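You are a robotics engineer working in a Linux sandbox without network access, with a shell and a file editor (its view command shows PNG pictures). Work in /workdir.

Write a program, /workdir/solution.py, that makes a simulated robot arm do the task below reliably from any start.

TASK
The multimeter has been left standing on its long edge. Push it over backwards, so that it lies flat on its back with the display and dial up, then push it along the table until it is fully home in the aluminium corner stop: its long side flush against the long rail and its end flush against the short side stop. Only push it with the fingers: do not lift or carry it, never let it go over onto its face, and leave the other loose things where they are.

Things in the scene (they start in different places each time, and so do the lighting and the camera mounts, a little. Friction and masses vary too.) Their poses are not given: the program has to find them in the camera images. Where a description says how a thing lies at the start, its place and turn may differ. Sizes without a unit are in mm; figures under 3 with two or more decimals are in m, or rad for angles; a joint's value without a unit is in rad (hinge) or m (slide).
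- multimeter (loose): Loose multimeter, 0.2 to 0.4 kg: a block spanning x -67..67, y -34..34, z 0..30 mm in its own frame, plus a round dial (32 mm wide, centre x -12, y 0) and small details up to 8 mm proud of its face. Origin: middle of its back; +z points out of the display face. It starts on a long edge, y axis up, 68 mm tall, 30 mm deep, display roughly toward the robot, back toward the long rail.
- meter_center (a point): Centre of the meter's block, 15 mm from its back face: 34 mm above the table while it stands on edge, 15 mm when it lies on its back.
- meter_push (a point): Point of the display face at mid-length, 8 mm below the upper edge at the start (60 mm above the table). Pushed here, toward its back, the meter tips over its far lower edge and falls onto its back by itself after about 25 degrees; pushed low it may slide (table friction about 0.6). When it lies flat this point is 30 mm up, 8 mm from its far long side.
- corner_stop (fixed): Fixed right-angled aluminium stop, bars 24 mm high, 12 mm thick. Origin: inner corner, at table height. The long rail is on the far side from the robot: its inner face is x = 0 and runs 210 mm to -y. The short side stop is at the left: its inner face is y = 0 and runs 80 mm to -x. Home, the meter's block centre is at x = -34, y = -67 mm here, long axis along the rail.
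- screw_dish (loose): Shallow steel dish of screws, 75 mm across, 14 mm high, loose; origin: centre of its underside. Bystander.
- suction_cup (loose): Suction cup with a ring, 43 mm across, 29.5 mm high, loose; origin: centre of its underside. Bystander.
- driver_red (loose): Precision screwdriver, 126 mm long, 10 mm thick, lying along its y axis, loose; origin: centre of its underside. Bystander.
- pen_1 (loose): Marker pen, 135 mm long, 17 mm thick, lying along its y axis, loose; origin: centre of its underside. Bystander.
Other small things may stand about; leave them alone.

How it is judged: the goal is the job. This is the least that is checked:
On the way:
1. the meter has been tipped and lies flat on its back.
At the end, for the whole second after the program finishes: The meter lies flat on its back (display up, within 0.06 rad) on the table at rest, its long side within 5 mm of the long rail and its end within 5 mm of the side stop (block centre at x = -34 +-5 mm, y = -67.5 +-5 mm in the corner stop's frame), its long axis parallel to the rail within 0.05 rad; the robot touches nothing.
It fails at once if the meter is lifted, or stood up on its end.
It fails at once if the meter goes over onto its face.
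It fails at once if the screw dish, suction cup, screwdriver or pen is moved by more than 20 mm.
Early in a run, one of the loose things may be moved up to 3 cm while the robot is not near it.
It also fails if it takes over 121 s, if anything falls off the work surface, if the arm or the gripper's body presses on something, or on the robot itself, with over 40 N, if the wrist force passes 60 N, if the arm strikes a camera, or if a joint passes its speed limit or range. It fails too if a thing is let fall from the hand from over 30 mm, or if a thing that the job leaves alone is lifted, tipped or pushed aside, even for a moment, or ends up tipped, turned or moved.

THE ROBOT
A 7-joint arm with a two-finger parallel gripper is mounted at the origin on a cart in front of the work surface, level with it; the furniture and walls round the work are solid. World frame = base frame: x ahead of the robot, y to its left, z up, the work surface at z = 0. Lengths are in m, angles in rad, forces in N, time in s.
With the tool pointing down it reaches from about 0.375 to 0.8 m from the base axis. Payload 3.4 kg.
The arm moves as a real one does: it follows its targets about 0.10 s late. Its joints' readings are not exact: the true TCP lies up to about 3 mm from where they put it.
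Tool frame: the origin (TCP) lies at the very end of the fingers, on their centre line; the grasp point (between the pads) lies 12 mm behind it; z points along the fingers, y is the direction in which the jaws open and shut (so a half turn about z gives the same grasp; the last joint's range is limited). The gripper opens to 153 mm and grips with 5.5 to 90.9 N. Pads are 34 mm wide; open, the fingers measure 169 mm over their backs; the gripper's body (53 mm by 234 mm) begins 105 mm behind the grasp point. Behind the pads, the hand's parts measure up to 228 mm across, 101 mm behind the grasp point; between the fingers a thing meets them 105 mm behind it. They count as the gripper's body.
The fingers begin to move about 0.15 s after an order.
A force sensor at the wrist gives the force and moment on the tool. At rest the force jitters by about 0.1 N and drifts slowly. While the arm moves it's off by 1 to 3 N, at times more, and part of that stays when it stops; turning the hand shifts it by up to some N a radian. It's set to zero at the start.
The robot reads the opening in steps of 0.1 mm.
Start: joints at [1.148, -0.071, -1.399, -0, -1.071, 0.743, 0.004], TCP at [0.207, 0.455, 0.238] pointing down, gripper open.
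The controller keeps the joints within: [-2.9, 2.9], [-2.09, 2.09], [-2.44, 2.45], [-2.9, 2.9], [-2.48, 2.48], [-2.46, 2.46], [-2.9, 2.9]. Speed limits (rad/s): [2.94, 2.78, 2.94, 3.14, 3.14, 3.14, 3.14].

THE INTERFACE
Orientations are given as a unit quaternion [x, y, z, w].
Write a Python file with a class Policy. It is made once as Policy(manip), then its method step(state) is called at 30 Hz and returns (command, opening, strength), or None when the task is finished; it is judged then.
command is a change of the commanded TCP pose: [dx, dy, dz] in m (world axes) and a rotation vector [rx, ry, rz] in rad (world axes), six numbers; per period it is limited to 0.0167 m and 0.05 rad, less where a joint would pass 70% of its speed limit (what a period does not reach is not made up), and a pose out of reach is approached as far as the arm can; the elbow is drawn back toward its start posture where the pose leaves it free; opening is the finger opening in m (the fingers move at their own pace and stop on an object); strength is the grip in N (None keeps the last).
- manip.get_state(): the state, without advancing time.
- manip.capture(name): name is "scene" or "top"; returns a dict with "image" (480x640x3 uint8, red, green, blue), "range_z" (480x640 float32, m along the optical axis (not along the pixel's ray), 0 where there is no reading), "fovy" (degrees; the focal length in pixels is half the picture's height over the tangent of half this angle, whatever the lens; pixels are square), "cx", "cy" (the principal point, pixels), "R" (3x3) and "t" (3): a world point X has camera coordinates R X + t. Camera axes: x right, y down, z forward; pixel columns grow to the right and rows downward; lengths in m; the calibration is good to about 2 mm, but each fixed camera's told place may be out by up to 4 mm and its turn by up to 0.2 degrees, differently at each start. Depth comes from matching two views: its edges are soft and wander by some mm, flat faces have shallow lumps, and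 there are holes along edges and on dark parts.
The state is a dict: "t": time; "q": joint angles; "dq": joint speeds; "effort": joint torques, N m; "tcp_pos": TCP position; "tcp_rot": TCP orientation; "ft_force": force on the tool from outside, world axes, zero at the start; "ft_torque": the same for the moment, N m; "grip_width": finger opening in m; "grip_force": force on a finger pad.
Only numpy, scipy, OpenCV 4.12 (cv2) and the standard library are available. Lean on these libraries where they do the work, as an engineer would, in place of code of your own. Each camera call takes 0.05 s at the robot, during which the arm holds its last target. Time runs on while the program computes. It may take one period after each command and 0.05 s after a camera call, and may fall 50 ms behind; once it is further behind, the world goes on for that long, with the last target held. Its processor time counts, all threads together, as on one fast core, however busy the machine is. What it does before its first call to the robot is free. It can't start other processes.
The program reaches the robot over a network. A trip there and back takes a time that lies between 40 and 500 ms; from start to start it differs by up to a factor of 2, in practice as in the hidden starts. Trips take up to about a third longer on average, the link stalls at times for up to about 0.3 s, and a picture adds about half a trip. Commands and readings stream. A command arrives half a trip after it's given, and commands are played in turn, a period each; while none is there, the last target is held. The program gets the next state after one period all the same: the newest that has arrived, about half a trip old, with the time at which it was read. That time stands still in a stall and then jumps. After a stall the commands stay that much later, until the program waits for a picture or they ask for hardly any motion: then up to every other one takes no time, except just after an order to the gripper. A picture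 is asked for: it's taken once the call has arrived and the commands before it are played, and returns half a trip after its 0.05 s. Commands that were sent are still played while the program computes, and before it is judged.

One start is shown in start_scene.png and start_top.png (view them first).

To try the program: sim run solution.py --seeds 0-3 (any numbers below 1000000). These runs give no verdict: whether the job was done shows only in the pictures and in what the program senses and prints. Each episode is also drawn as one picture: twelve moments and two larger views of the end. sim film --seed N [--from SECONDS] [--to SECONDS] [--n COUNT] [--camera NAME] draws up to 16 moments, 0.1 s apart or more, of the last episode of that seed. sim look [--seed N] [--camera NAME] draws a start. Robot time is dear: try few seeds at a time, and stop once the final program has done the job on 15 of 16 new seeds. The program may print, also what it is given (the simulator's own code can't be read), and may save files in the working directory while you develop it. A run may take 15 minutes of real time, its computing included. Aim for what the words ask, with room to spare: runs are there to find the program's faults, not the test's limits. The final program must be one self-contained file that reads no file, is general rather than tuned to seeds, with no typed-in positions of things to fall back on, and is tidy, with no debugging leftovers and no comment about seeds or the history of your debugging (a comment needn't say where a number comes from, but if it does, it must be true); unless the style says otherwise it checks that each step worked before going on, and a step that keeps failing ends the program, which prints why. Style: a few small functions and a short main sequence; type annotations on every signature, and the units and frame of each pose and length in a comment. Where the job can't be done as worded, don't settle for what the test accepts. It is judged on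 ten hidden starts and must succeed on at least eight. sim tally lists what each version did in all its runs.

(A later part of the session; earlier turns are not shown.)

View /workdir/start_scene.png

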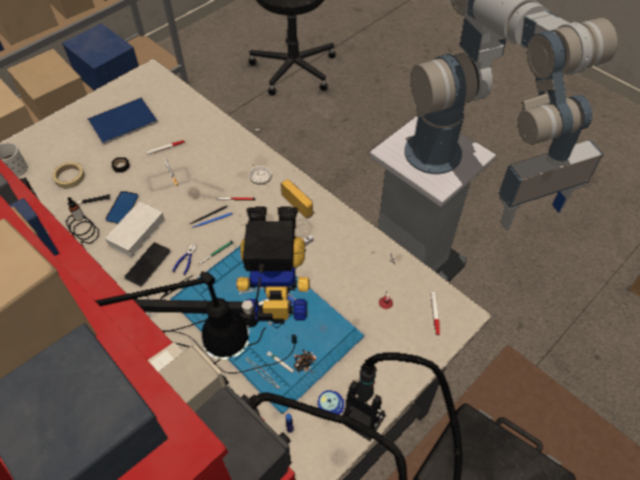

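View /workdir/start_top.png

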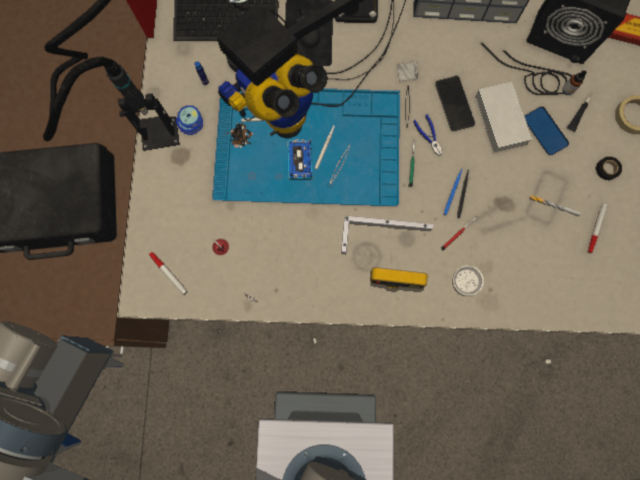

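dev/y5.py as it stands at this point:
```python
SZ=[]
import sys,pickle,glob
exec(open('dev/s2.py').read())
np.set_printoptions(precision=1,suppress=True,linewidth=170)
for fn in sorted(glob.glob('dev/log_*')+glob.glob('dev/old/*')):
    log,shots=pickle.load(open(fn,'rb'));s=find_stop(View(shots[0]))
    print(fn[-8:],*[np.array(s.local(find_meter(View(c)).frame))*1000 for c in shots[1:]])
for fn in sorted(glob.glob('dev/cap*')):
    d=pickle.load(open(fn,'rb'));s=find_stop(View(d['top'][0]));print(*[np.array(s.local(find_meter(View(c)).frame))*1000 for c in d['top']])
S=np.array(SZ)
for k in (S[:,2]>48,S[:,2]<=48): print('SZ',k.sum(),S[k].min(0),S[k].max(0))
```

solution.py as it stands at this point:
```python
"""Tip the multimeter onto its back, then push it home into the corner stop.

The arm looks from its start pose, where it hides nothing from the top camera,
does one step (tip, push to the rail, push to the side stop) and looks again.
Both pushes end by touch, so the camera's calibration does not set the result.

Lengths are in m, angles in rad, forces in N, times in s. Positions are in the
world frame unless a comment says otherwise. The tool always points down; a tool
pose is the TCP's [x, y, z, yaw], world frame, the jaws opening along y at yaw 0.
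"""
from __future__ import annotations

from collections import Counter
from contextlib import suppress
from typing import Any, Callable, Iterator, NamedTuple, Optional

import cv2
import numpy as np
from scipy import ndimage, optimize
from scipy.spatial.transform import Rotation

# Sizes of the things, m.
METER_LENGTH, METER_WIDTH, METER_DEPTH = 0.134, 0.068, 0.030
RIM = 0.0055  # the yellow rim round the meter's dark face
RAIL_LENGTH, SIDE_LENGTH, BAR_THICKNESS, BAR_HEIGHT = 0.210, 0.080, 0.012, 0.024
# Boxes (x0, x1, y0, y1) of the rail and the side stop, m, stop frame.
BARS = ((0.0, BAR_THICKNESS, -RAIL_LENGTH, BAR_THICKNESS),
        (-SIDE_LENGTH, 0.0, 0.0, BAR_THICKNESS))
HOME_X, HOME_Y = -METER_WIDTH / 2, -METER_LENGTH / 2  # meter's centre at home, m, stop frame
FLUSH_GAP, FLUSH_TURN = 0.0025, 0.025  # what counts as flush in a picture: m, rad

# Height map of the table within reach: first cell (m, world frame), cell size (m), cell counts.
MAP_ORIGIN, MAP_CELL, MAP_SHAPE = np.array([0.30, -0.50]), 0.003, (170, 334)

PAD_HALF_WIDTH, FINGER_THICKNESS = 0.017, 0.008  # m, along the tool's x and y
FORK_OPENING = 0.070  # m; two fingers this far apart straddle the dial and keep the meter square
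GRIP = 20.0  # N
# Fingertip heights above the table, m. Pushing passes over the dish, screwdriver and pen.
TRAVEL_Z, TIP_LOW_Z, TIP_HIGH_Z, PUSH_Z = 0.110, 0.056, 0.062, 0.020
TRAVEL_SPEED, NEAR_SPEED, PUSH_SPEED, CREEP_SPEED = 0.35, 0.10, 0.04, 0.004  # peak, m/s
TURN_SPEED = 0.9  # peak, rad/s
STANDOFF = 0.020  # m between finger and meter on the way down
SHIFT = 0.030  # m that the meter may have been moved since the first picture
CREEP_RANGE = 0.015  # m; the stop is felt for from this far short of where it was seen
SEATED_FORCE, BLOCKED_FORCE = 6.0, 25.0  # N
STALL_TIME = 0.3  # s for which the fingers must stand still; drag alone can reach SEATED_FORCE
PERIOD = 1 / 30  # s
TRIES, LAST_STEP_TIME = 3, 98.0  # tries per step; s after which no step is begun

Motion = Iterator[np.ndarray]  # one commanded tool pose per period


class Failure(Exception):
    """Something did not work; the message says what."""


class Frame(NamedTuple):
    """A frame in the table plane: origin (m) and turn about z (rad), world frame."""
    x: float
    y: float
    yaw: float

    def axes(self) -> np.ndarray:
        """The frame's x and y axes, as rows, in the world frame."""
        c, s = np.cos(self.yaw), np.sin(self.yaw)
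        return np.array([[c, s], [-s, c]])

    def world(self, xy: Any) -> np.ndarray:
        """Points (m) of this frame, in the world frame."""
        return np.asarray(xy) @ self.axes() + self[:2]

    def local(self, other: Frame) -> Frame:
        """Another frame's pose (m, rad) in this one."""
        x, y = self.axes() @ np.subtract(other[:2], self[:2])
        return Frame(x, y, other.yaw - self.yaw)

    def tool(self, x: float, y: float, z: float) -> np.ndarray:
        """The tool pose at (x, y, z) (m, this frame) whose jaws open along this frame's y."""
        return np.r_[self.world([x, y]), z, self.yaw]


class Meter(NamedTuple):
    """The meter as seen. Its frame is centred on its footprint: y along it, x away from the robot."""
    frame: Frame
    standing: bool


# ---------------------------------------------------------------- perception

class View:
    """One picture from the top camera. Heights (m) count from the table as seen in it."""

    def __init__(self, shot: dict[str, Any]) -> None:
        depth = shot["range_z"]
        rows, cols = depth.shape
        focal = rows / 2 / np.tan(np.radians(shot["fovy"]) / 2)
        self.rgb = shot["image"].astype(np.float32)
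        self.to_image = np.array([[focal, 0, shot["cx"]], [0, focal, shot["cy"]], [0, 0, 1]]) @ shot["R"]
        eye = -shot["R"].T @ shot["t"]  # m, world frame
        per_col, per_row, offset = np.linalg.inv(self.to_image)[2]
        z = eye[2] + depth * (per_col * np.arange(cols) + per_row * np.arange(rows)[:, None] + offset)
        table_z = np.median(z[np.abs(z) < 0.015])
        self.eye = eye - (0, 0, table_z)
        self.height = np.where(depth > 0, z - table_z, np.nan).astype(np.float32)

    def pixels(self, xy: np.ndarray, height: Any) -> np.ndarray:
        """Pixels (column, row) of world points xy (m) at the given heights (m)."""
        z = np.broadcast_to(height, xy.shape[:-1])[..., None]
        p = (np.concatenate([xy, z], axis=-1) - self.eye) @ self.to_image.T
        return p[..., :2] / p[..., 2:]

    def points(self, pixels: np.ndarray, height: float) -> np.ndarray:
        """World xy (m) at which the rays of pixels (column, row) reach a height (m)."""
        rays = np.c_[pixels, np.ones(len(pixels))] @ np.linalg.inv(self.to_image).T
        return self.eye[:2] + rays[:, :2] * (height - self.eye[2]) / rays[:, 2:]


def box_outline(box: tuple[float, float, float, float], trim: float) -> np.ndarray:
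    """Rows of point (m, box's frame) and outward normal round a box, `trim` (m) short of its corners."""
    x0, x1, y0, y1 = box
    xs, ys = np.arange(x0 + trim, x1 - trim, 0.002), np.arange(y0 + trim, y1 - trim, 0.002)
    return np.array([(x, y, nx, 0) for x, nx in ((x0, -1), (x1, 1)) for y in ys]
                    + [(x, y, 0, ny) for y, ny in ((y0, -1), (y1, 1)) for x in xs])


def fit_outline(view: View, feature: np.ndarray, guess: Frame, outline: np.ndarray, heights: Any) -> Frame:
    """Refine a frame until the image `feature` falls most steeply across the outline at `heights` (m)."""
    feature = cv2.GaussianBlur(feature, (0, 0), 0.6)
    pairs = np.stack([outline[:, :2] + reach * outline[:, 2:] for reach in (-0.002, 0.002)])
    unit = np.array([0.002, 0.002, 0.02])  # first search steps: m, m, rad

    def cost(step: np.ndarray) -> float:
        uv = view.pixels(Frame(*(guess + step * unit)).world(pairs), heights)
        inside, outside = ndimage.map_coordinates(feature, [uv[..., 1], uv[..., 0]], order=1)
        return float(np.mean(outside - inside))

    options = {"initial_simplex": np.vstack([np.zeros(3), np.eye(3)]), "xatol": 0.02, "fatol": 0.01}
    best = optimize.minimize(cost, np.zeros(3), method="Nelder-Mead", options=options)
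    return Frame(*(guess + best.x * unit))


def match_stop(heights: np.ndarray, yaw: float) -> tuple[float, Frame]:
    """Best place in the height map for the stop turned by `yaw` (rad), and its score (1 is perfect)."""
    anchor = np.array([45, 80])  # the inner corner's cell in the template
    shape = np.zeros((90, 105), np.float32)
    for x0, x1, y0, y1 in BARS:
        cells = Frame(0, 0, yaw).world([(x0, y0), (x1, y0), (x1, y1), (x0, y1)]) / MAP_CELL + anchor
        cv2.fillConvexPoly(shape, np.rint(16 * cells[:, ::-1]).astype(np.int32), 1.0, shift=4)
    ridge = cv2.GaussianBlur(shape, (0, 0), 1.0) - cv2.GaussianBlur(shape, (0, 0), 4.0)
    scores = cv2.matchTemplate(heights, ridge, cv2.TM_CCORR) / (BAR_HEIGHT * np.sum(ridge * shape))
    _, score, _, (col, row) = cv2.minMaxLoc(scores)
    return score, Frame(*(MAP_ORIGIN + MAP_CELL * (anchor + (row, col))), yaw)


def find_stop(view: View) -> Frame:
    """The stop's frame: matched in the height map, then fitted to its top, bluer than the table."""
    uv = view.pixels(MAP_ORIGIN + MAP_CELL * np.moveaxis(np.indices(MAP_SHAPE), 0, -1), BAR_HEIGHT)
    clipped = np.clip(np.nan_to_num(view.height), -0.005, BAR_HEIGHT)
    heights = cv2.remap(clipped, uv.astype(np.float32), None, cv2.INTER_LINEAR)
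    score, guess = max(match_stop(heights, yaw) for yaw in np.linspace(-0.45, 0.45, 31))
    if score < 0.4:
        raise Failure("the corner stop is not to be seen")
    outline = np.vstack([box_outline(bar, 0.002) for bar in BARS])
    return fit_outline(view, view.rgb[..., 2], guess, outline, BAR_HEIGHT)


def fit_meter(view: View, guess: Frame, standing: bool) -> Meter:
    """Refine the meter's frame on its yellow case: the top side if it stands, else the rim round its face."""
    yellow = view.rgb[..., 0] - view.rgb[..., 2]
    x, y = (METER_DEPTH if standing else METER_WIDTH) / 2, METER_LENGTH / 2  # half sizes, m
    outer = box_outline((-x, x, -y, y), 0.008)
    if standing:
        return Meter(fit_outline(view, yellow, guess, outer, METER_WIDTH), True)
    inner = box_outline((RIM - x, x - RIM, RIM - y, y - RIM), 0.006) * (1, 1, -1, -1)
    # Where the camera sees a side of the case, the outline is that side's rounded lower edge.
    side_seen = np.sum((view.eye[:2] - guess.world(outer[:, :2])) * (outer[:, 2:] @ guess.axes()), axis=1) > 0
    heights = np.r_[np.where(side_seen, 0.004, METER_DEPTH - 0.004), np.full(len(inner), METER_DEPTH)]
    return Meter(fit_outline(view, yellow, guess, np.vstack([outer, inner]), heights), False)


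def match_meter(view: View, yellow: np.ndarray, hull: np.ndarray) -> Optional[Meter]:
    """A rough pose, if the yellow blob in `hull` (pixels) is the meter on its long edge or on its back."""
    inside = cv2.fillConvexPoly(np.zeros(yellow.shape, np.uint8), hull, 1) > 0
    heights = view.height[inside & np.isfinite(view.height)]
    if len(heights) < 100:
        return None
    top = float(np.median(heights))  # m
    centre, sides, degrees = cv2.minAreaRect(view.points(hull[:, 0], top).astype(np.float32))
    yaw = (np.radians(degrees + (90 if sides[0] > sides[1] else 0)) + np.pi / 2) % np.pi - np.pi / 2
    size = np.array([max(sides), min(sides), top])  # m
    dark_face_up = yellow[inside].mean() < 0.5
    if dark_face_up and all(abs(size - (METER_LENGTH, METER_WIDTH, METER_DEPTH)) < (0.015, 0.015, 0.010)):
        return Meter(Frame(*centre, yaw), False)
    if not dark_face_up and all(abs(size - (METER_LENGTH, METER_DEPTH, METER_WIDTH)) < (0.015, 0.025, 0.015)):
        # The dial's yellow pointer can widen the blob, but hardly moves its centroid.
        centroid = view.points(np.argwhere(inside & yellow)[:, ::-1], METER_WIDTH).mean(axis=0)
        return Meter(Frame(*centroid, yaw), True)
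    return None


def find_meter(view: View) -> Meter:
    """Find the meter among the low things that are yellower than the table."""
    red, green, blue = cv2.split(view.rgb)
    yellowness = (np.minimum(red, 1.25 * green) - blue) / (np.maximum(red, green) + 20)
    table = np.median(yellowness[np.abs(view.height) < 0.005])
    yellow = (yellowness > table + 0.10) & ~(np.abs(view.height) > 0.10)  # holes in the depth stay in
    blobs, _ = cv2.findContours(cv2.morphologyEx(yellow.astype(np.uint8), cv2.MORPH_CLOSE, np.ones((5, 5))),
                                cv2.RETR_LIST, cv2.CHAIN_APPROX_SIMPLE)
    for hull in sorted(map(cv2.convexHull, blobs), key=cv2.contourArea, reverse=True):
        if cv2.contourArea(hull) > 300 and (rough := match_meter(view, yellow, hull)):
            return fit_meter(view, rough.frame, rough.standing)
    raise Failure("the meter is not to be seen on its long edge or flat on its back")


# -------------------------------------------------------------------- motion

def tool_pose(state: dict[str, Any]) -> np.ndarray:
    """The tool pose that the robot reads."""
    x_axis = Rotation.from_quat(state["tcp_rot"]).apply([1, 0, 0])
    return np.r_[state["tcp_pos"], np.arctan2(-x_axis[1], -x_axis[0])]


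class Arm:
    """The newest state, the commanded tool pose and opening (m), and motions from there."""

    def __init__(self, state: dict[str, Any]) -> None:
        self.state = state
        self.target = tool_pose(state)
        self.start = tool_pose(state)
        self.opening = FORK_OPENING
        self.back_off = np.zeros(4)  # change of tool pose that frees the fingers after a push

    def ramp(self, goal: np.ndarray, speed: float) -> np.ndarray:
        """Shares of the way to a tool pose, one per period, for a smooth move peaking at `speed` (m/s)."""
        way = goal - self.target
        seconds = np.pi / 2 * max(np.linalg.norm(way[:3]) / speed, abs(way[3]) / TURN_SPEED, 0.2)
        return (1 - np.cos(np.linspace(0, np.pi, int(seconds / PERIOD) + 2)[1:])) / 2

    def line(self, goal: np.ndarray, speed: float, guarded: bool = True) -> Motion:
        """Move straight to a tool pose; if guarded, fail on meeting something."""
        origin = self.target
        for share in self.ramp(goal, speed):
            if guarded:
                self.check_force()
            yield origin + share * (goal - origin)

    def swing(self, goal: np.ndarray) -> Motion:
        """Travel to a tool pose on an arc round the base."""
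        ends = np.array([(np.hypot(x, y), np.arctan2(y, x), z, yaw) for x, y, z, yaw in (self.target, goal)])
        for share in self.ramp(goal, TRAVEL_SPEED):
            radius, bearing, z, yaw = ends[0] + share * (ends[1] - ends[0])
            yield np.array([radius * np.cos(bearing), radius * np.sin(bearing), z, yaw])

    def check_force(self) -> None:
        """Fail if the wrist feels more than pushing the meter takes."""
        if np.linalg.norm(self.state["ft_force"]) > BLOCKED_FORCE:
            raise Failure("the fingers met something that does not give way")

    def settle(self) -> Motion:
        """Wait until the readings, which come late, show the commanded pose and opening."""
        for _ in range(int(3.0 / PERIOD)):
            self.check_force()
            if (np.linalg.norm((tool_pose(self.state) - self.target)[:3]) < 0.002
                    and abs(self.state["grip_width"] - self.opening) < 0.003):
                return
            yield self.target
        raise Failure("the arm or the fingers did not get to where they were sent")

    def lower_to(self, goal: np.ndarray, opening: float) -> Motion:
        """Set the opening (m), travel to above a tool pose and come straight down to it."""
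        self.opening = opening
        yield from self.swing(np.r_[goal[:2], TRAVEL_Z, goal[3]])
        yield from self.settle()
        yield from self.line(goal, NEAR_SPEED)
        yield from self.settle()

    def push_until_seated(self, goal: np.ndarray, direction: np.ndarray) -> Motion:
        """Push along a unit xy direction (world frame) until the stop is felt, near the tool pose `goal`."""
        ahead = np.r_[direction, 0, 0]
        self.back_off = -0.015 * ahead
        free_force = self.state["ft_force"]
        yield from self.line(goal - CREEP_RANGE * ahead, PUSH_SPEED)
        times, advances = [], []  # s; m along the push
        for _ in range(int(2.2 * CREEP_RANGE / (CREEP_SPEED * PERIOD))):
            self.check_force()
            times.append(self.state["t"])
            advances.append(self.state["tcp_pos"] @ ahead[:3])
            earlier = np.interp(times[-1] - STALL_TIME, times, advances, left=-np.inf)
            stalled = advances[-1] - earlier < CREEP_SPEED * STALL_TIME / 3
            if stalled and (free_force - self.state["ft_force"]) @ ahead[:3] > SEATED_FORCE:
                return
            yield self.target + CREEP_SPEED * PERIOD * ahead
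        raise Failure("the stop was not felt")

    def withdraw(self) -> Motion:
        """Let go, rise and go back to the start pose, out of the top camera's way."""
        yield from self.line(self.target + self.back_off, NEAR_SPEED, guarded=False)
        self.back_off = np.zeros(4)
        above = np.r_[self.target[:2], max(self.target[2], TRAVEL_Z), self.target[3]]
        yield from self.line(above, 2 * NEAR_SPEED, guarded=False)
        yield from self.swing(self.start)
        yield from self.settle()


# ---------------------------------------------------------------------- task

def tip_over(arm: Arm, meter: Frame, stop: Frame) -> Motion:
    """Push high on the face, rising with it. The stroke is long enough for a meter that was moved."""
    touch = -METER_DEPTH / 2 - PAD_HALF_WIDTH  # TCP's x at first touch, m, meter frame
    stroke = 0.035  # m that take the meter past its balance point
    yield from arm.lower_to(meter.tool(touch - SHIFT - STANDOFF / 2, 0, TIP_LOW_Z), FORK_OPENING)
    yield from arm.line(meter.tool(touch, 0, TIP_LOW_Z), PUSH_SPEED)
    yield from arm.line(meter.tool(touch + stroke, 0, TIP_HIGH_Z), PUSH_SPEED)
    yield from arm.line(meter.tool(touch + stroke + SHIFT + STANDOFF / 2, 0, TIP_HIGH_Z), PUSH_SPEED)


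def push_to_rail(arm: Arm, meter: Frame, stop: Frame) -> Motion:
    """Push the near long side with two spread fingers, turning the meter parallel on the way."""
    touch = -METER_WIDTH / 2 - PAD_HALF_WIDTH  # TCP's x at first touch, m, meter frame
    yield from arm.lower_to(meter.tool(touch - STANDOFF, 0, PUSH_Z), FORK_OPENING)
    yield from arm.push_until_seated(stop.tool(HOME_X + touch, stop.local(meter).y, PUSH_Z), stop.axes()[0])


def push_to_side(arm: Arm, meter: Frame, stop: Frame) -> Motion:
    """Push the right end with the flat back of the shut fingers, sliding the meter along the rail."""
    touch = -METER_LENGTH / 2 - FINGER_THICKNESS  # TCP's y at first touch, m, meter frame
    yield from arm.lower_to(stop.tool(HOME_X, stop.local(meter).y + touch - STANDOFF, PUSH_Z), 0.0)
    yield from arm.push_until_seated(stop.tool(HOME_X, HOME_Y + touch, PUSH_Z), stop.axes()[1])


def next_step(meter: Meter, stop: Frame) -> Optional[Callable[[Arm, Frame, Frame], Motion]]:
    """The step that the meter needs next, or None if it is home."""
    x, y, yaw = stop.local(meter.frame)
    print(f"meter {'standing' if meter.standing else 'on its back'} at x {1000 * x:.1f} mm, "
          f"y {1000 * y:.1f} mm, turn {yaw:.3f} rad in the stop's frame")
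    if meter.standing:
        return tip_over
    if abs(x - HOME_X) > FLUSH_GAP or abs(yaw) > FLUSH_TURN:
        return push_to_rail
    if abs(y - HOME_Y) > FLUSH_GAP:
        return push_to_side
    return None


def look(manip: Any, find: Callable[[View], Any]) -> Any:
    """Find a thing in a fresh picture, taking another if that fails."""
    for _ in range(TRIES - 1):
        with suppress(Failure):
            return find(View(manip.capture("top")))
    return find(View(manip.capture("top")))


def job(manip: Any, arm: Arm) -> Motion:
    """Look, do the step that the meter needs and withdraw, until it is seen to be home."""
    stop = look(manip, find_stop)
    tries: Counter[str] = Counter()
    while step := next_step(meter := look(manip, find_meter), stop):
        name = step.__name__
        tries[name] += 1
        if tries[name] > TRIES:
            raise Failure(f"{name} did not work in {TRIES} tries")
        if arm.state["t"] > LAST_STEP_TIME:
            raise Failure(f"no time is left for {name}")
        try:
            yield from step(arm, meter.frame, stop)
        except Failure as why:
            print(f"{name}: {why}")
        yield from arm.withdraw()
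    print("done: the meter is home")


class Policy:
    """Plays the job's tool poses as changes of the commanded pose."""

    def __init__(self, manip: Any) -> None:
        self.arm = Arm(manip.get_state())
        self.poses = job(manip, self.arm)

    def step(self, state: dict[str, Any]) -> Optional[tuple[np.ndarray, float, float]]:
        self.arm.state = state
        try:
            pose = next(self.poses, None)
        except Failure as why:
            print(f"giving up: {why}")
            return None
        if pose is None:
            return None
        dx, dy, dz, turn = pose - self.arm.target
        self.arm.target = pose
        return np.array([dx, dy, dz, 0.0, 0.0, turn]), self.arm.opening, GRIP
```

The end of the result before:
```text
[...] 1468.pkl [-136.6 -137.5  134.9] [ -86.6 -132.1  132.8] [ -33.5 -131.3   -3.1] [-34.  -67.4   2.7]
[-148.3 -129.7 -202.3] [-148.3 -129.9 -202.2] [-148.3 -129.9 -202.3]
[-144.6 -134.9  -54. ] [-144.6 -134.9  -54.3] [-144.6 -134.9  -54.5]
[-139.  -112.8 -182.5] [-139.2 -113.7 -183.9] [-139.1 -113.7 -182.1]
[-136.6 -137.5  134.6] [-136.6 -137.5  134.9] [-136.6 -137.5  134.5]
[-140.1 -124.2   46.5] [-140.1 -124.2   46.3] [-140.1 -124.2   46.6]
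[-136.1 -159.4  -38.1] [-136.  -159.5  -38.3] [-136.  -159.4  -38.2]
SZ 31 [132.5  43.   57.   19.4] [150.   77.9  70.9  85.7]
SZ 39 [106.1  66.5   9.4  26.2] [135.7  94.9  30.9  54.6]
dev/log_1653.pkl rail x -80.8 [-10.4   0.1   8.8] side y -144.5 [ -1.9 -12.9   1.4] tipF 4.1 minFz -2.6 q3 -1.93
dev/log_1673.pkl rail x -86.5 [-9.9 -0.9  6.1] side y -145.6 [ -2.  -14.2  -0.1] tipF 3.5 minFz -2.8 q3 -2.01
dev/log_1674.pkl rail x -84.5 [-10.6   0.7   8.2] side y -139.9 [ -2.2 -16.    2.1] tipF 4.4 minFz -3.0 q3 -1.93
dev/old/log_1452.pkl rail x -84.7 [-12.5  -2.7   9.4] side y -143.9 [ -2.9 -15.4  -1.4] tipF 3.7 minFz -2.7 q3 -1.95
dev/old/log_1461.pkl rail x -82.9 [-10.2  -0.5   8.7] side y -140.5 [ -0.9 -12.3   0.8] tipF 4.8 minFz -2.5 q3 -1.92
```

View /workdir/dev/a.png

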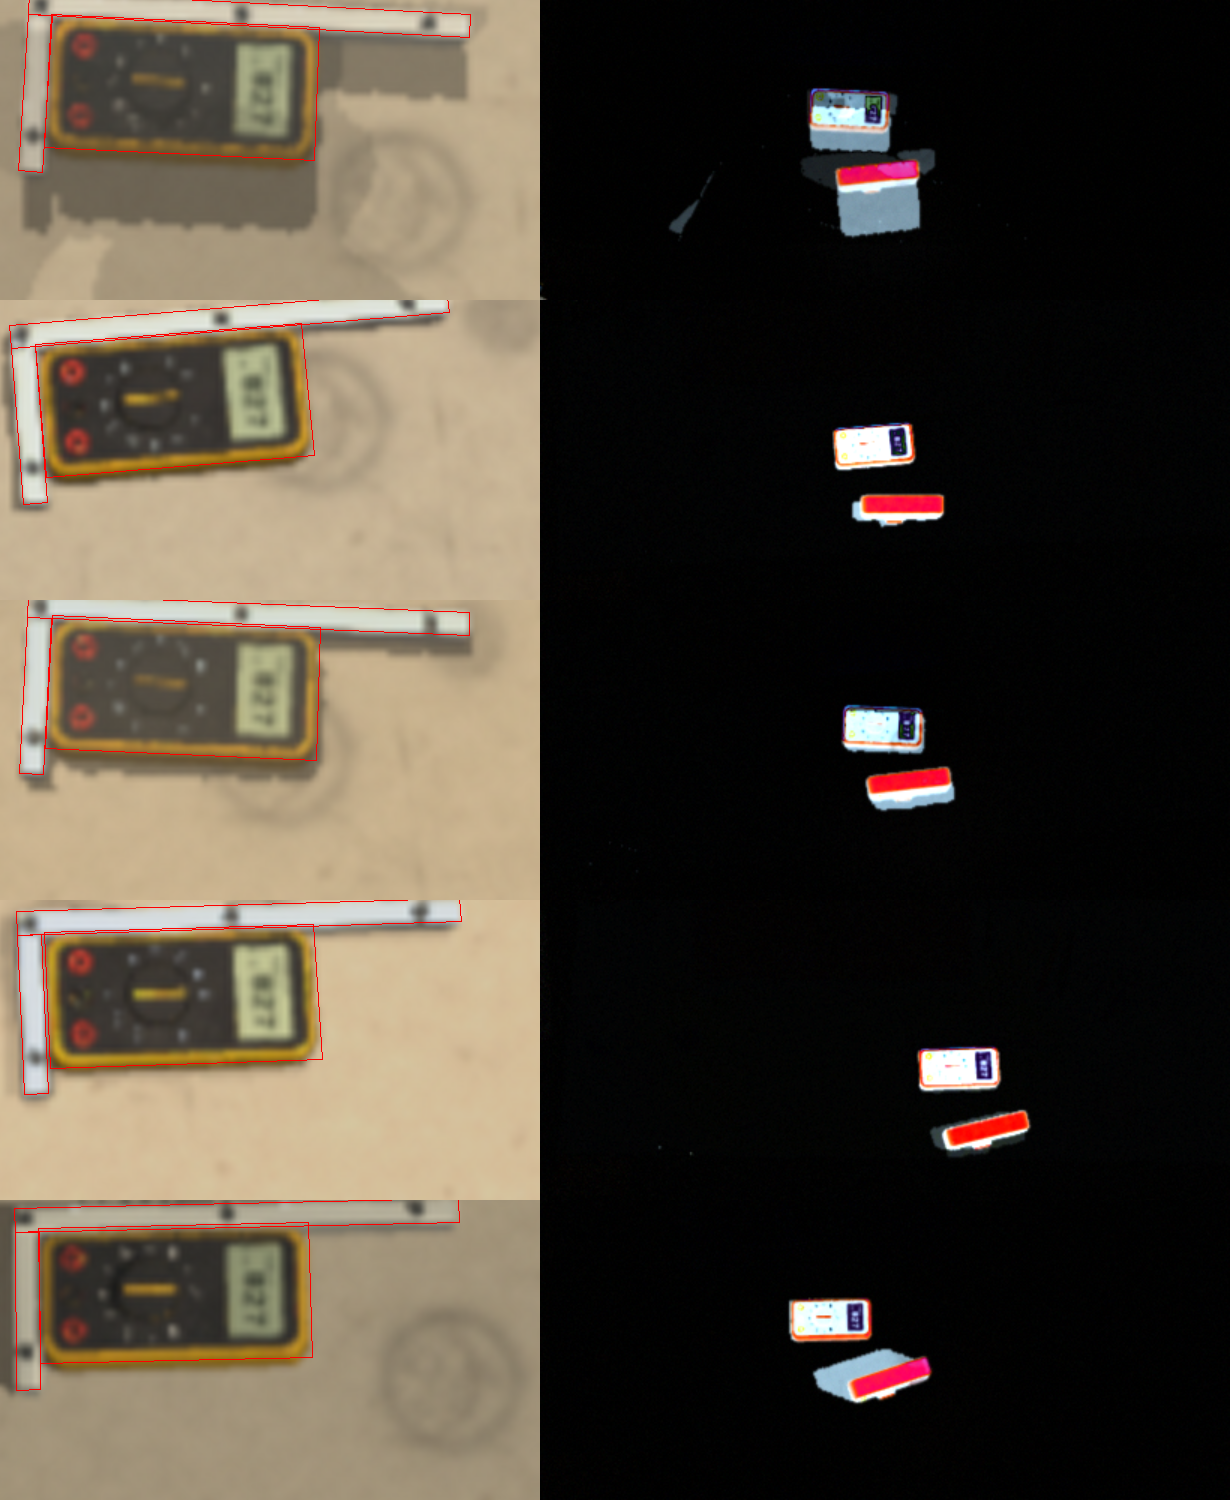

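```bash
cd /workdir; sed -i 's/SZ.append((/SZ.append((*np.array(centre)*1000,/' dev/s2.py; (echo "SZ=[]"; sed 's/solution.py/dev\/s2.py/' dev/y3.py; echo "S=np.array(SZ)
t=(S[:,0]<620)&(abs(S[:,1])<300)
for k in (t&(S[:,4]>48),t&(S[:,4]<=48)): print('SZ',k.sum(),S[k].min(0),S[k].max(0))
for r in S[~t]: print('SZ false',r)") > dev/y5.py; python3 dev/y5.py | grep SZ
```

```text
SZ 29 [ 403.1 -186.4  132.5   43.    57.    78.1] [478.5 162.4 137.6  47.6  63.1  85.7]
SZ 35 [ 453.1 -173.9  131.2   66.5   28.1   26.2] [592.1 205.6 135.7  71.1  30.9  34. ]
SZ false [1094.6  707.9  150.    77.9   70.9   19.4]
SZ false [ 952.3 -785.   110.6   92.8   11.5   54.6]
SZ false [1094.6  707.9  150.    77.9   70.9   19.4]
SZ false [ 955.2 -786.4  106.1   94.8   11.1   50.8]
SZ false [ 956.1 -787.4  106.3   94.9    9.4   50.4]
SZ false [ 955.4 -786.5  106.1   94.9   11.    50.9]
```

```bash
cd /workdir; sed -i 's/(0.015, 0.025, 0.015)/(0.015, 0.025, 0.022)/; s/yellow\[inside\].mean() < 0.5$/yellow[inside].mean() < 0.55/' solution.py; sim run solution.py --seeds 200-203; sim run solution.py --seeds 204-207
```

```text
seed 200: ran (50.02 s)
  peaks (forces smoothed over 0.04 s; joint_speed as a share of its limit): {'wrist_N': 15.92, 'joint_speed': 0.26}
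  printed:
    meter standing at x -139.6 mm, y -126.8 mm, turn -0.076 rad in the stop's frame
    meter on its back at x -89.4 mm, y -130.0 mm, turn -0.078 rad in the stop's frame
    meter on its back at x -34.1 mm, y -130.1 mm, turn 0.003 rad in the stop's frame
    meter on its back at x -34.7 mm, y -67.8 mm, turn 0.001 rad in the stop's frame
    done: the meter is home
seed 201: ran (51.27 s)
  peaks (forces smoothed over 0.04 s; joint_speed as a share of its limit): {'wrist_N': 14.05, 'joint_speed': 0.28}
  printed:
    meter standing at x -137.4 mm, y -126.3 mm, turn 0.026 rad in the stop's frame
    meter on its back at x -86.9 mm, y -127.7 mm, turn 0.025 rad in the stop's frame
    meter on its back at x -34.0 mm, y -127.5 mm, turn -0.002 rad in the stop's frame
    meter on its back at x -34.3 mm, y -67.5 mm, turn 0.000 rad in the stop's frame
    done: the meter is home
seed 202: ran (49.22 s)
  peaks (forces smoothed over 0.04 s; joint_speed as a share of its limit): {'wrist_N': 14.87, 'joint_speed': 0.27}
  printed:
    meter standing at x -144.6 mm, y -135.8 mm, turn 0.205 rad in the stop's frame
    meter on its back at x -95.5 mm, y -126.7 mm, turn 0.202 rad in the stop's frame
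    meter on its back at x -33.8 mm, y -124.9 mm, turn 0.005 rad in the stop's frame
    meter on its back at x -34.8 mm, y -67.3 mm, turn 0.003 rad in the stop's frame
    done: the meter is home
seed 203: ran (46.68 s)
  peaks (forces smoothed over 0.04 s; joint_speed as a share of its limit): {'wrist_N': 13.11, 'joint_speed': 0.27}
  printed:
    meter standing at x -144.0 mm, y -107.9 mm, turn -0.036 rad in the stop's frame
    meter on its back at x -94.0 mm, y -110.1 mm, turn -0.036 rad in the stop's frame
    meter on its back at x -33.5 mm, y -109.9 mm, turn 0.004 rad in the stop's frame
    meter on its back at x -34.3 mm, y -67.9 mm, turn 0.006 rad in the stop's frame
    done: the meter is home
seed 200 drawn, picture: /workdir/pics/film_22_200.png
seed 201 drawn, picture: /workdir/pics/film_22_201.png
seed 202 drawn, picture: /workdir/pics/film_22_202.png
seed 203 drawn, picture: /workdir/pics/film_22_203.png
4 run
seed 204: ran (48.13 s)
  peaks (forces smoothed over 0.04 s; joint_speed as a share of its limit): {'wrist_N': 13.92, 'joint_speed': 0.24}
  printed:
    meter standing at x -150.2 mm, y -147.1 mm, turn -0.135 rad in the stop's frame
    meter on its back at x -101.0 mm, y -152.3 mm, turn -0.139 rad in the stop's frame
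    meter on its back at x -33.6 mm, y -153.5 mm, turn 0.003 rad in the stop's frame
    meter on its back at x -34.3 mm, y -67.4 mm, turn 0.002 rad in the stop's frame
    done: the meter is home
seed 205: ran (55.48 s)
  peaks (forces smoothed over 0.04 s; joint_speed as a share of its limit): {'wrist_N': 16.09, 'joint_speed': 0.28}
  printed:
    meter standing at x -140.9 mm, y -146.7 mm, turn -0.242 rad in the stop's frame
    meter on its back at x -93.8 mm, y -159.9 mm, turn -0.242 rad in the stop's frame
    meter on its back at x -33.3 mm, y -160.7 mm, turn 0.003 rad in the stop's frame
    meter on its back at x -33.7 mm, y -67.9 mm, turn 0.001 rad in the stop's frame
    done: the meter is home
seed 206: ran (49.6 s)
  peaks (forces smoothed over 0.04 s; joint_speed as a share of its limit): {'wrist_N': 14.21, 'joint_speed': 0.26}
  printed:
    meter standing at x -136.7 mm, y -104.4 mm, turn -0.239 rad in the stop's frame
    meter on its back at x -88.7 mm, y -115.8 mm, turn -0.240 rad in the stop's frame
    meter on its back at x -34.0 mm, y -116.2 mm, turn 0.005 rad in the stop's frame
    meter on its back at x -34.7 mm, y -67.7 mm, turn 0.001 rad in the stop's frame
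    done: the meter is home
seed 207: ran (49.94 s)
  peaks (forces smoothed over 0.04 s; joint_speed as a share of its limit): {'wrist_N': 14.05, 'joint_speed': 0.27}
  printed:
    meter standing at x -134.1 mm, y -128.7 mm, turn -0.129 rad in the stop's frame
    meter on its back at x -85.1 mm, y -135.4 mm, turn -0.130 rad in the stop's frame
    meter on its back at x -34.1 mm, y -134.8 mm, turn 0.004 rad in the stop's frame
    meter on its back at x -34.9 mm, y -67.6 mm, turn 0.001 rad in the stop's frame
    done: the meter is home
seed 204 drawn, picture: /workdir/pics/film_26_204.png
seed 205 drawn, picture: /workdir/pics/film_26_205.png
seed 206 drawn, picture: /workdir/pics/film_26_206.png
seed 207 drawn, picture: /workdir/pics/film_26_207.png
4 run
```

```bash
cd /workdir; sim run solution.py --seeds 208-211 | grep -v drawn; sim run solution.py --seeds 212-215 | grep -v drawn; sim tally; python3 - <<'E'
import cv2,glob,numpy as np
ims=[cv2.imread(glob.glob('pics/film_*_%d.png'%s)[0])[820:1000,90:490] for s in range(200,216)]
cv2.imwrite('dev/a.png',cv2.resize(np.vstack([np.hstack(ims[i:i+4]) for i in range(0,16,4)]),None,fx=1.2,fy=1.2,interpolation=cv2.INTER_CUBIC))
E
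```

View /workdir/dev/a.png

```bash
cd /workdir; sed -n '1,50p;215,400p' solution.py
```

```text
seed 208: ran (48.97 s)
  peaks (forces smoothed over 0.04 s; joint_speed as a share of its limit): {'wrist_N': 16.68, 'joint_speed': 0.26}
  printed:
    meter standing at x -132.7 mm, y -116.9 mm, turn 0.269 rad in the stop's frame
    meter on its back at x -84.5 mm, y -104.3 mm, turn 0.270 rad in the stop's frame
    meter on its back at x -34.5 mm, y -103.6 mm, turn 0.000 rad in the stop's frame
    meter on its back at x -34.5 mm, y -68.2 mm, turn 0.000 rad in the stop's frame
    done: the meter is home
seed 209: ran (48.2 s)
  peaks (forces smoothed over 0.04 s; joint_speed as a share of its limit): {'wrist_N': 13.3, 'joint_speed': 0.27}
  printed:
    meter standing at x -148.0 mm, y -117.5 mm, turn 0.127 rad in the stop's frame
    meter on its back at x -98.5 mm, y -111.8 mm, turn 0.128 rad in the stop's frame
    meter on its back at x -33.9 mm, y -110.8 mm, turn 0.004 rad in the stop's frame
    meter on its back at x -34.1 mm, y -68.0 mm, turn 0.003 rad in the stop's frame
    done: the meter is home
seed 210: ran (49.13 s)
  peaks (forces smoothed over 0.04 s; joint_speed as a share of its limit): {'wrist_N': 12.52, 'joint_speed': 0.27}
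  printed:
    meter standing at x -146.0 mm, y -101.7 mm, turn -0.037 rad in the stop's frame
    meter on its back at x -95.5 mm, y -103.2 mm, turn -0.036 rad in the stop's frame
    meter on its back at x -33.6 mm, y -103.3 mm, turn 0.014 rad in the stop's frame
    meter on its back at x -34.2 mm, y -67.4 mm, turn 0.014 rad in the stop's frame
    done: the meter is home
seed 211: ran (54.28 s)
  peaks (forces smoothed over 0.04 s; joint_speed as a share of its limit): {'wrist_N': 17.67, 'joint_speed': 0.28}
  printed:
    meter standing at x -147.6 mm, y -113.8 mm, turn 0.296 rad in the stop's frame
    meter on its back at x -99.3 mm, y -102.8 mm, turn 0.295 rad in the stop's frame
    meter on its back at x -33.7 mm, y -101.0 mm, turn 0.000 rad in the stop's frame
    meter on its back at x -34.1 mm, y -67.4 mm, turn -0.000 rad in the stop's frame
    done: the meter is home
4 run
seed 212: ran (53.68 s)
  peaks (forces smoothed over 0.04 s; joint_speed as a share of its limit): {'wrist_N': 14.55, 'joint_speed': 0.29}
  printed:
    meter standing at x -147.1 mm, y -150.1 mm, turn 0.084 rad in the stop's frame
    meter on its back at x -96.7 mm, y -148.5 mm, turn 0.080 rad in the stop's frame
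    meter on its back at x -33.7 mm, y -147.8 mm, turn 0.000 rad in the stop's frame
    meter on its back at x -34.1 mm, y -67.3 mm, turn 0.003 rad in the stop's frame
    done: the meter is home
seed 213: ran (45.99 s)
  peaks (forces smoothed over 0.04 s; joint_speed as a share of its limit): {'wrist_N': 11.99, 'joint_speed': 0.24}
  printed:
    meter standing at x -142.7 mm, y -107.1 mm, turn -0.248 rad in the stop's frame
    meter on its back at x -93.2 mm, y -118.7 mm, turn -0.248 rad in the stop's frame
    meter on its back at x -34.2 mm, y -119.2 mm, turn 0.006 rad in the stop's frame
    meter on its back at x -34.6 mm, y -67.6 mm, turn 0.006 rad in the stop's frame
    done: the meter is home
seed 214: ran (51.45 s)
  peaks (forces smoothed over 0.04 s; joint_speed as a share of its limit): {'wrist_N': 13.6, 'joint_speed': 0.27}
  printed:
    meter standing at x -140.0 mm, y -103.9 mm, turn -0.289 rad in the stop's frame
    meter on its back at x -92.0 mm, y -120.4 mm, turn -0.289 rad in the stop's frame
    meter on its back at x -34.0 mm, y -121.4 mm, turn -0.002 rad in the stop's frame
    meter on its back at x -34.2 mm, y -67.8 mm, turn -0.000 rad in the stop's frame
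    done: the meter is home
seed 215: ran (52.12 s)
  peaks (forces smoothed over 0.04 s; joint_speed as a share of its limit): {'wrist_N': 13.77, 'joint_speed': 0.28}
  printed:
    meter standing at x -139.3 mm, y -153.1 mm, turn 0.052 rad in the stop's frame
    meter on its back at x -88.8 mm, y -152.9 mm, turn 0.051 rad in the stop's frame
    meter on its back at x -33.5 mm, y -152.5 mm, turn 0.002 rad in the stop's frame
    meter on its back at x -33.7 mm, y -67.1 mm, turn 0.004 rad in the stop's frame
    done: the meter is home
4 run
version 1, dev/grab.py: 6 runs, on seeds 0-5; peak wrist force 0 N, highest fall 0 mm, largest shift of a thing to be left alone 0 mm
version 2, dev/exp.py: 1 runs, on seeds 11; peak wrist force 16 N, highest fall 8 mm, largest shift of a thing to be left alone 0 mm
version 3, dev/logged.py: 2 runs, on seeds 11,28; peak wrist force 17 N, highest fall 9 mm, largest shift of a thing to be left alone 0 mm
version 4, dev/logged.py: 5 runs, on seeds 0,4,20,22,25; peak wrist force 16 N, highest fall 9 mm, largest shift of a thing to be left alone 0 mm
version 5, dev/logged.py: 4 runs, on seeds 25,100-102; peak wrist force 16 N, highest fall 8 mm, largest shift of a thing to be left alone 0 mm
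version 6, solution.py as it stands: 16 runs, on seeds 200-215; peak wrist force 18 N, highest fall 9 mm, largest shift of a thing to be left alone 0 mm
```

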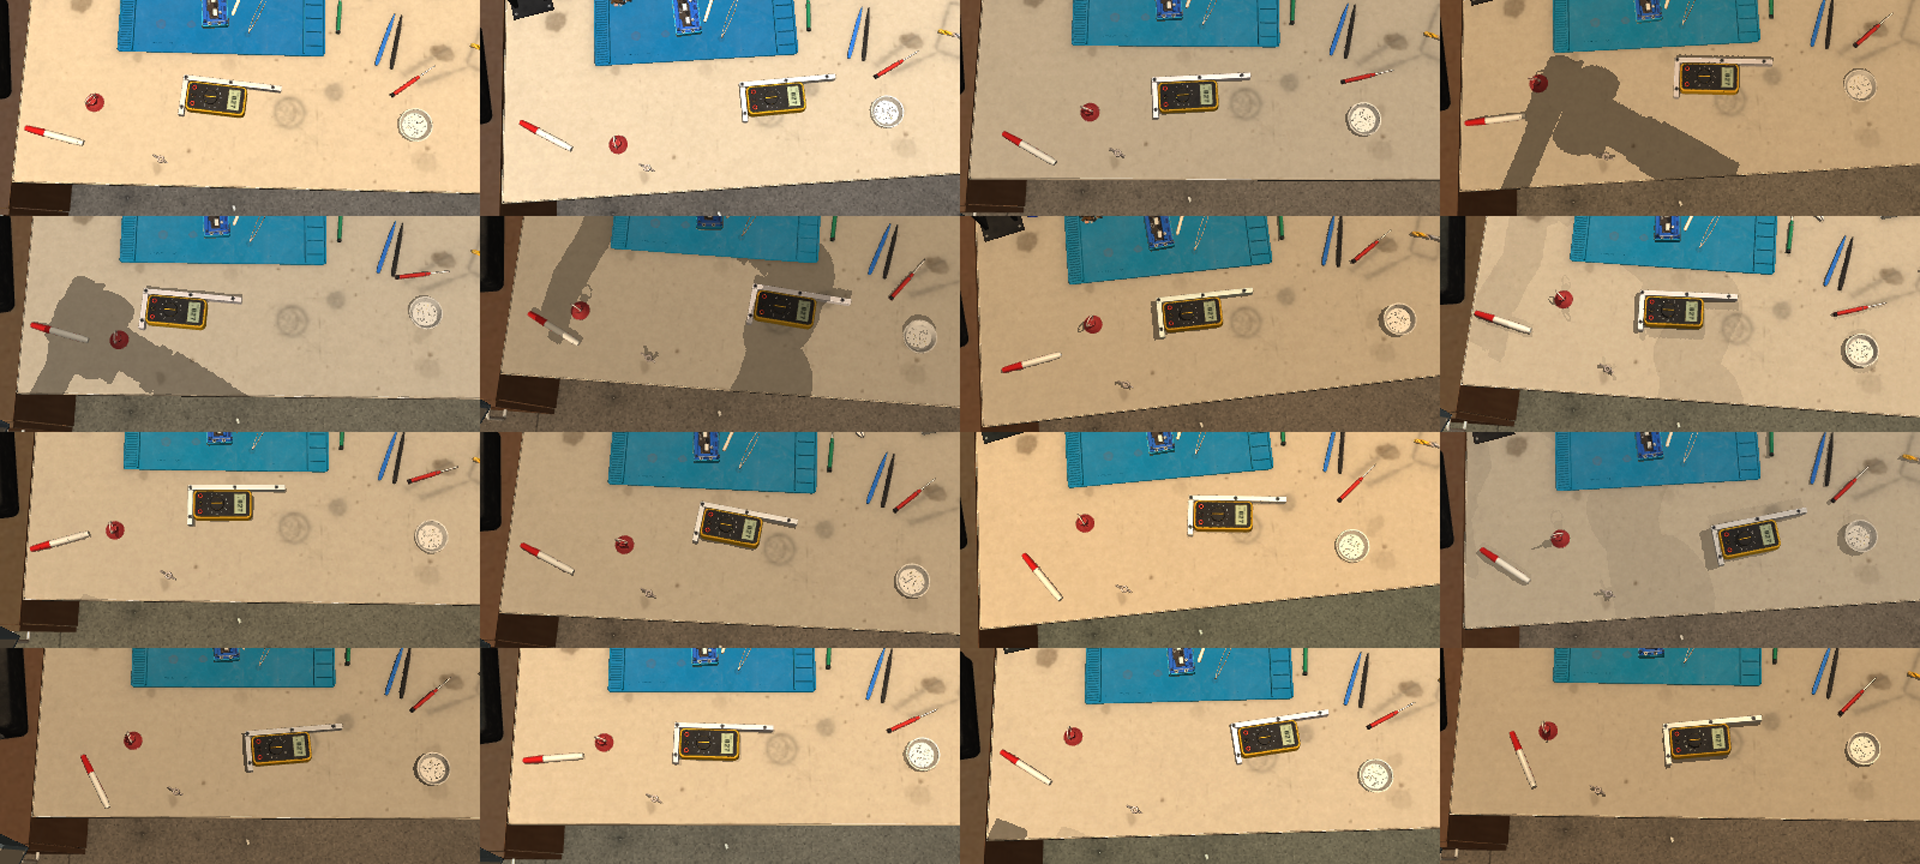

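```text
"""Tip the multimeter onto its back, then push it home into the corner stop.

The arm looks from its start pose, where it hides nothing from the top camera,
does one step (tip, push to the rail, push to the side stop) and looks again.
Both pushes end by touch, so the camera's calibration does not set the result.

Lengths are in m, angles in rad, forces in N, times in s. Positions are in the
world frame unless a comment says otherwise. The tool always points down; a tool
pose is the TCP's [x, y, z, yaw], world frame, the jaws opening along y at yaw 0.
"""
from __future__ import annotations

from collections import Counter
from contextlib import suppress
from typing import Any, Callable, Iterator, NamedTuple, Optional

import cv2
import numpy as np
from scipy import ndimage, optimize
from scipy.spatial.transform import Rotation

# Sizes of the things, m.
METER_LENGTH, METER_WIDTH, METER_DEPTH = 0.134, 0.068, 0.030
RIM = 0.0055  # the yellow rim round the meter's dark face
RAIL_LENGTH, SIDE_LENGTH, BAR_THICKNESS, BAR_HEIGHT = 0.210, 0.080, 0.012, 0.024
# Boxes (x0, x1, y0, y1) of the rail and the side stop, m, stop frame.
BARS = ((0.0, BAR_THICKNESS, -RAIL_LENGTH, BAR_THICKNESS),
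        (-SIDE_LENGTH, 0.0, 0.0, BAR_THICKNESS))
HOME_X, HOME_Y = -METER_WIDTH / 2, -METER_LENGTH / 2  # meter's centre at home, m, stop frame
FLUSH_GAP, FLUSH_TURN = 0.0025, 0.025  # what counts as flush in a picture: m, rad

# Height map of the table within reach: first cell (m, world frame), cell size (m), cell counts.
MAP_ORIGIN, MAP_CELL, MAP_SHAPE = np.array([0.30, -0.50]), 0.003, (170, 334)

PAD_HALF_WIDTH, FINGER_THICKNESS = 0.017, 0.008  # m, along the tool's x and y
FORK_OPENING = 0.070  # m; two fingers this far apart straddle the dial and keep the meter square
GRIP = 20.0  # N
# Fingertip heights above the table, m. Pushing passes over the dish, screwdriver and pen.
TRAVEL_Z, TIP_LOW_Z, TIP_HIGH_Z, PUSH_Z = 0.110, 0.056, 0.062, 0.020
TRAVEL_SPEED, NEAR_SPEED, PUSH_SPEED, CREEP_SPEED = 0.35, 0.10, 0.04, 0.004  # peak, m/s
TURN_SPEED = 0.9  # peak, rad/s
STANDOFF = 0.020  # m between finger and meter on the way down
SHIFT = 0.030  # m that the meter may have been moved since the first picture
CREEP_RANGE = 0.015  # m; the stop is felt for from this far short of where it was seen
SEATED_FORCE, BLOCKED_FORCE = 6.0, 25.0  # N
STALL_TIME = 0.3  # s for which the fingers must stand still; drag alone can reach SEATED_FORCE
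PERIOD = 1 / 30  # s
TRIES, LAST_STEP_TIME = 3, 98.0  # tries per step; s after which no step is begun

Motion = Iterator[np.ndarray]  # one commanded tool pose per period
# -------------------------------------------------------------------- motion

def tool_pose(state: dict[str, Any]) -> np.ndarray:
    """The tool pose that the robot reads."""
    x_axis = Rotation.from_quat(state["tcp_rot"]).apply([1, 0, 0])
    return np.r_[state["tcp_pos"], np.arctan2(-x_axis[1], -x_axis[0])]


class Arm:
    """The newest state, the commanded tool pose and opening (m), and motions from there."""

    def __init__(self, state: dict[str, Any]) -> None:
        self.state = state
        self.target = tool_pose(state)
        self.start = tool_pose(state)
        self.opening = FORK_OPENING
        self.back_off = np.zeros(4)  # change of tool pose that frees the fingers after a push

    def ramp(self, goal: np.ndarray, speed: float) -> np.ndarray:
        """Shares of the way to a tool pose, one per period, for a smooth move peaking at `speed` (m/s)."""
        way = goal - self.target
        seconds = np.pi / 2 * max(np.linalg.norm(way[:3]) / speed, abs(way[3]) / TURN_SPEED, 0.2)
        return (1 - np.cos(np.linspace(0, np.pi, int(seconds / PERIOD) + 2)[1:])) / 2

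    def line(self, goal: np.ndarray, speed: float, guarded: bool = True) -> Motion:
        """Move straight to a tool pose; if guarded, fail on meeting something."""
        origin = self.target
        for share in self.ramp(goal, speed):
            if guarded:
                self.check_force()
            yield origin + share * (goal - origin)

    def swing(self, goal: np.ndarray) -> Motion:
        """Travel to a tool pose on an arc round the base."""
        ends = np.array([(np.hypot(x, y), np.arctan2(y, x), z, yaw) for x, y, z, yaw in (self.target, goal)])
        for share in self.ramp(goal, TRAVEL_SPEED):
            radius, bearing, z, yaw = ends[0] + share * (ends[1] - ends[0])
            yield np.array([radius * np.cos(bearing), radius * np.sin(bearing), z, yaw])

    def check_force(self) -> None:
        """Fail if the wrist feels more than pushing the meter takes."""
        if np.linalg.norm(self.state["ft_force"]) > BLOCKED_FORCE:
            raise Failure("the fingers met something that does not give way")

    def settle(self) -> Motion:
        """Wait until the readings, which come late, show the commanded pose and opening."""
        for _ in range(int(3.0 / PERIOD)):
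            self.check_force()
            if (np.linalg.norm((tool_pose(self.state) - self.target)[:3]) < 0.002
                    and abs(self.state["grip_width"] - self.opening) < 0.003):
                return
            yield self.target
        raise Failure("the arm or the fingers did not get to where they were sent")

    def lower_to(self, goal: np.ndarray, opening: float) -> Motion:
        """Set the opening (m), travel to above a tool pose and come straight down to it."""
        self.opening = opening
        yield from self.swing(np.r_[goal[:2], TRAVEL_Z, goal[3]])
        yield from self.settle()
        yield from self.line(goal, NEAR_SPEED)
        yield from self.settle()

    def push_until_seated(self, goal: np.ndarray, direction: np.ndarray) -> Motion:
        """Push along a unit xy direction (world frame) until the stop is felt, near the tool pose `goal`."""
        ahead = np.r_[direction, 0, 0]
        self.back_off = -0.015 * ahead
        free_force = self.state["ft_force"]
        yield from self.line(goal - CREEP_RANGE * ahead, PUSH_SPEED)
        times, advances = [], []  # s; m along the push
        for _ in range(int(2.2 * CREEP_RANGE / (CREEP_SPEED * PERIOD))):
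            self.check_force()
            times.append(self.state["t"])
            advances.append(self.state["tcp_pos"] @ ahead[:3])
            earlier = np.interp(times[-1] - STALL_TIME, times, advances, left=-np.inf)
            stalled = advances[-1] - earlier < CREEP_SPEED * STALL_TIME / 3
            if stalled and (free_force - self.state["ft_force"]) @ ahead[:3] > SEATED_FORCE:
                return
            yield self.target + CREEP_SPEED * PERIOD * ahead
        raise Failure("the stop was not felt")

    def withdraw(self) -> Motion:
        """Let go, rise and go back to the start pose, out of the top camera's way."""
        yield from self.line(self.target + self.back_off, NEAR_SPEED, guarded=False)
        self.back_off = np.zeros(4)
        above = np.r_[self.target[:2], max(self.target[2], TRAVEL_Z), self.target[3]]
        yield from self.line(above, 2 * NEAR_SPEED, guarded=False)
        yield from self.swing(self.start)
        yield from self.settle()


# ---------------------------------------------------------------------- task

def tip_over(arm: Arm, meter: Frame, stop: Frame) -> Motion:
    """Push high on the face, rising with it. The stroke is long enough for a meter that was moved."""
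    touch = -METER_DEPTH / 2 - PAD_HALF_WIDTH  # TCP's x at first touch, m, meter frame
    stroke = 0.035  # m that take the meter past its balance point
    yield from arm.lower_to(meter.tool(touch - SHIFT - STANDOFF / 2, 0, TIP_LOW_Z), FORK_OPENING)
    yield from arm.line(meter.tool(touch, 0, TIP_LOW_Z), PUSH_SPEED)
    yield from arm.line(meter.tool(touch + stroke, 0, TIP_HIGH_Z), PUSH_SPEED)
    yield from arm.line(meter.tool(touch + stroke + SHIFT + STANDOFF / 2, 0, TIP_HIGH_Z), PUSH_SPEED)


def push_to_rail(arm: Arm, meter: Frame, stop: Frame) -> Motion:
    """Push the near long side with two spread fingers, turning the meter parallel on the way."""
    touch = -METER_WIDTH / 2 - PAD_HALF_WIDTH  # TCP's x at first touch, m, meter frame
    yield from arm.lower_to(meter.tool(touch - STANDOFF, 0, PUSH_Z), FORK_OPENING)
    yield from arm.push_until_seated(stop.tool(HOME_X + touch, stop.local(meter).y, PUSH_Z), stop.axes()[0])


def push_to_side(arm: Arm, meter: Frame, stop: Frame) -> Motion:
    """Push the right end with the flat back of the shut fingers, sliding the meter along the rail."""
    touch = -METER_LENGTH / 2 - FINGER_THICKNESS  # TCP's y at first touch, m, meter frame
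    yield from arm.lower_to(stop.tool(HOME_X, stop.local(meter).y + touch - STANDOFF, PUSH_Z), 0.0)
    yield from arm.push_until_seated(stop.tool(HOME_X, HOME_Y + touch, PUSH_Z), stop.axes()[1])


def next_step(meter: Meter, stop: Frame) -> Optional[Callable[[Arm, Frame, Frame], Motion]]:
    """The step that the meter needs next, or None if it is home."""
    x, y, yaw = stop.local(meter.frame)
    print(f"meter {'standing' if meter.standing else 'on its back'} at x {1000 * x:.1f} mm, "
          f"y {1000 * y:.1f} mm, turn {yaw:.3f} rad in the stop's frame")
    if meter.standing:
        return tip_over
    if abs(x - HOME_X) > FLUSH_GAP or abs(yaw) > FLUSH_TURN:
        return push_to_rail
    if abs(y - HOME_Y) > FLUSH_GAP:
        return push_to_side
    return None


def look(manip: Any, find: Callable[[View], Any]) -> Any:
    """Find a thing in a fresh picture, taking another if that fails."""
    for _ in range(TRIES - 1):
        with suppress(Failure):
            return find(View(manip.capture("top")))
    return find(View(manip.capture("top")))


def job(manip: Any, arm: Arm) -> Motion:
    """Look, do the step that the meter needs and withdraw, until it is seen to be home."""
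    stop = look(manip, find_stop)
    tries: Counter[str] = Counter()
    while step := next_step(meter := look(manip, find_meter), stop):
        name = step.__name__
        tries[name] += 1
        if tries[name] > TRIES:
            raise Failure(f"{name} did not work in {TRIES} tries")
        if arm.state["t"] > LAST_STEP_TIME:
            raise Failure(f"no time is left for {name}")
        try:
            yield from step(arm, meter.frame, stop)
        except Failure as why:
            print(f"{name}: {why}")
        yield from arm.withdraw()
    print("done: the meter is home")


class Policy:
    """Plays the job's tool poses as changes of the commanded pose."""

    def __init__(self, manip: Any) -> None:
        self.arm = Arm(manip.get_state())
        self.poses = job(manip, self.arm)

    def step(self, state: dict[str, Any]) -> Optional[tuple[np.ndarray, float, float]]:
        self.arm.state = state
        try:
            pose = next(self.poses, None)
        except Failure as why:
            print(f"giving up: {why}")
            return None
        if pose is None:
            return None
        dx, dy, dz, turn = pose - self.arm.target
        self.arm.target = pose
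        return np.array([dx, dy, dz, 0.0, 0.0, turn]), self.arm.opening, GRIP
```

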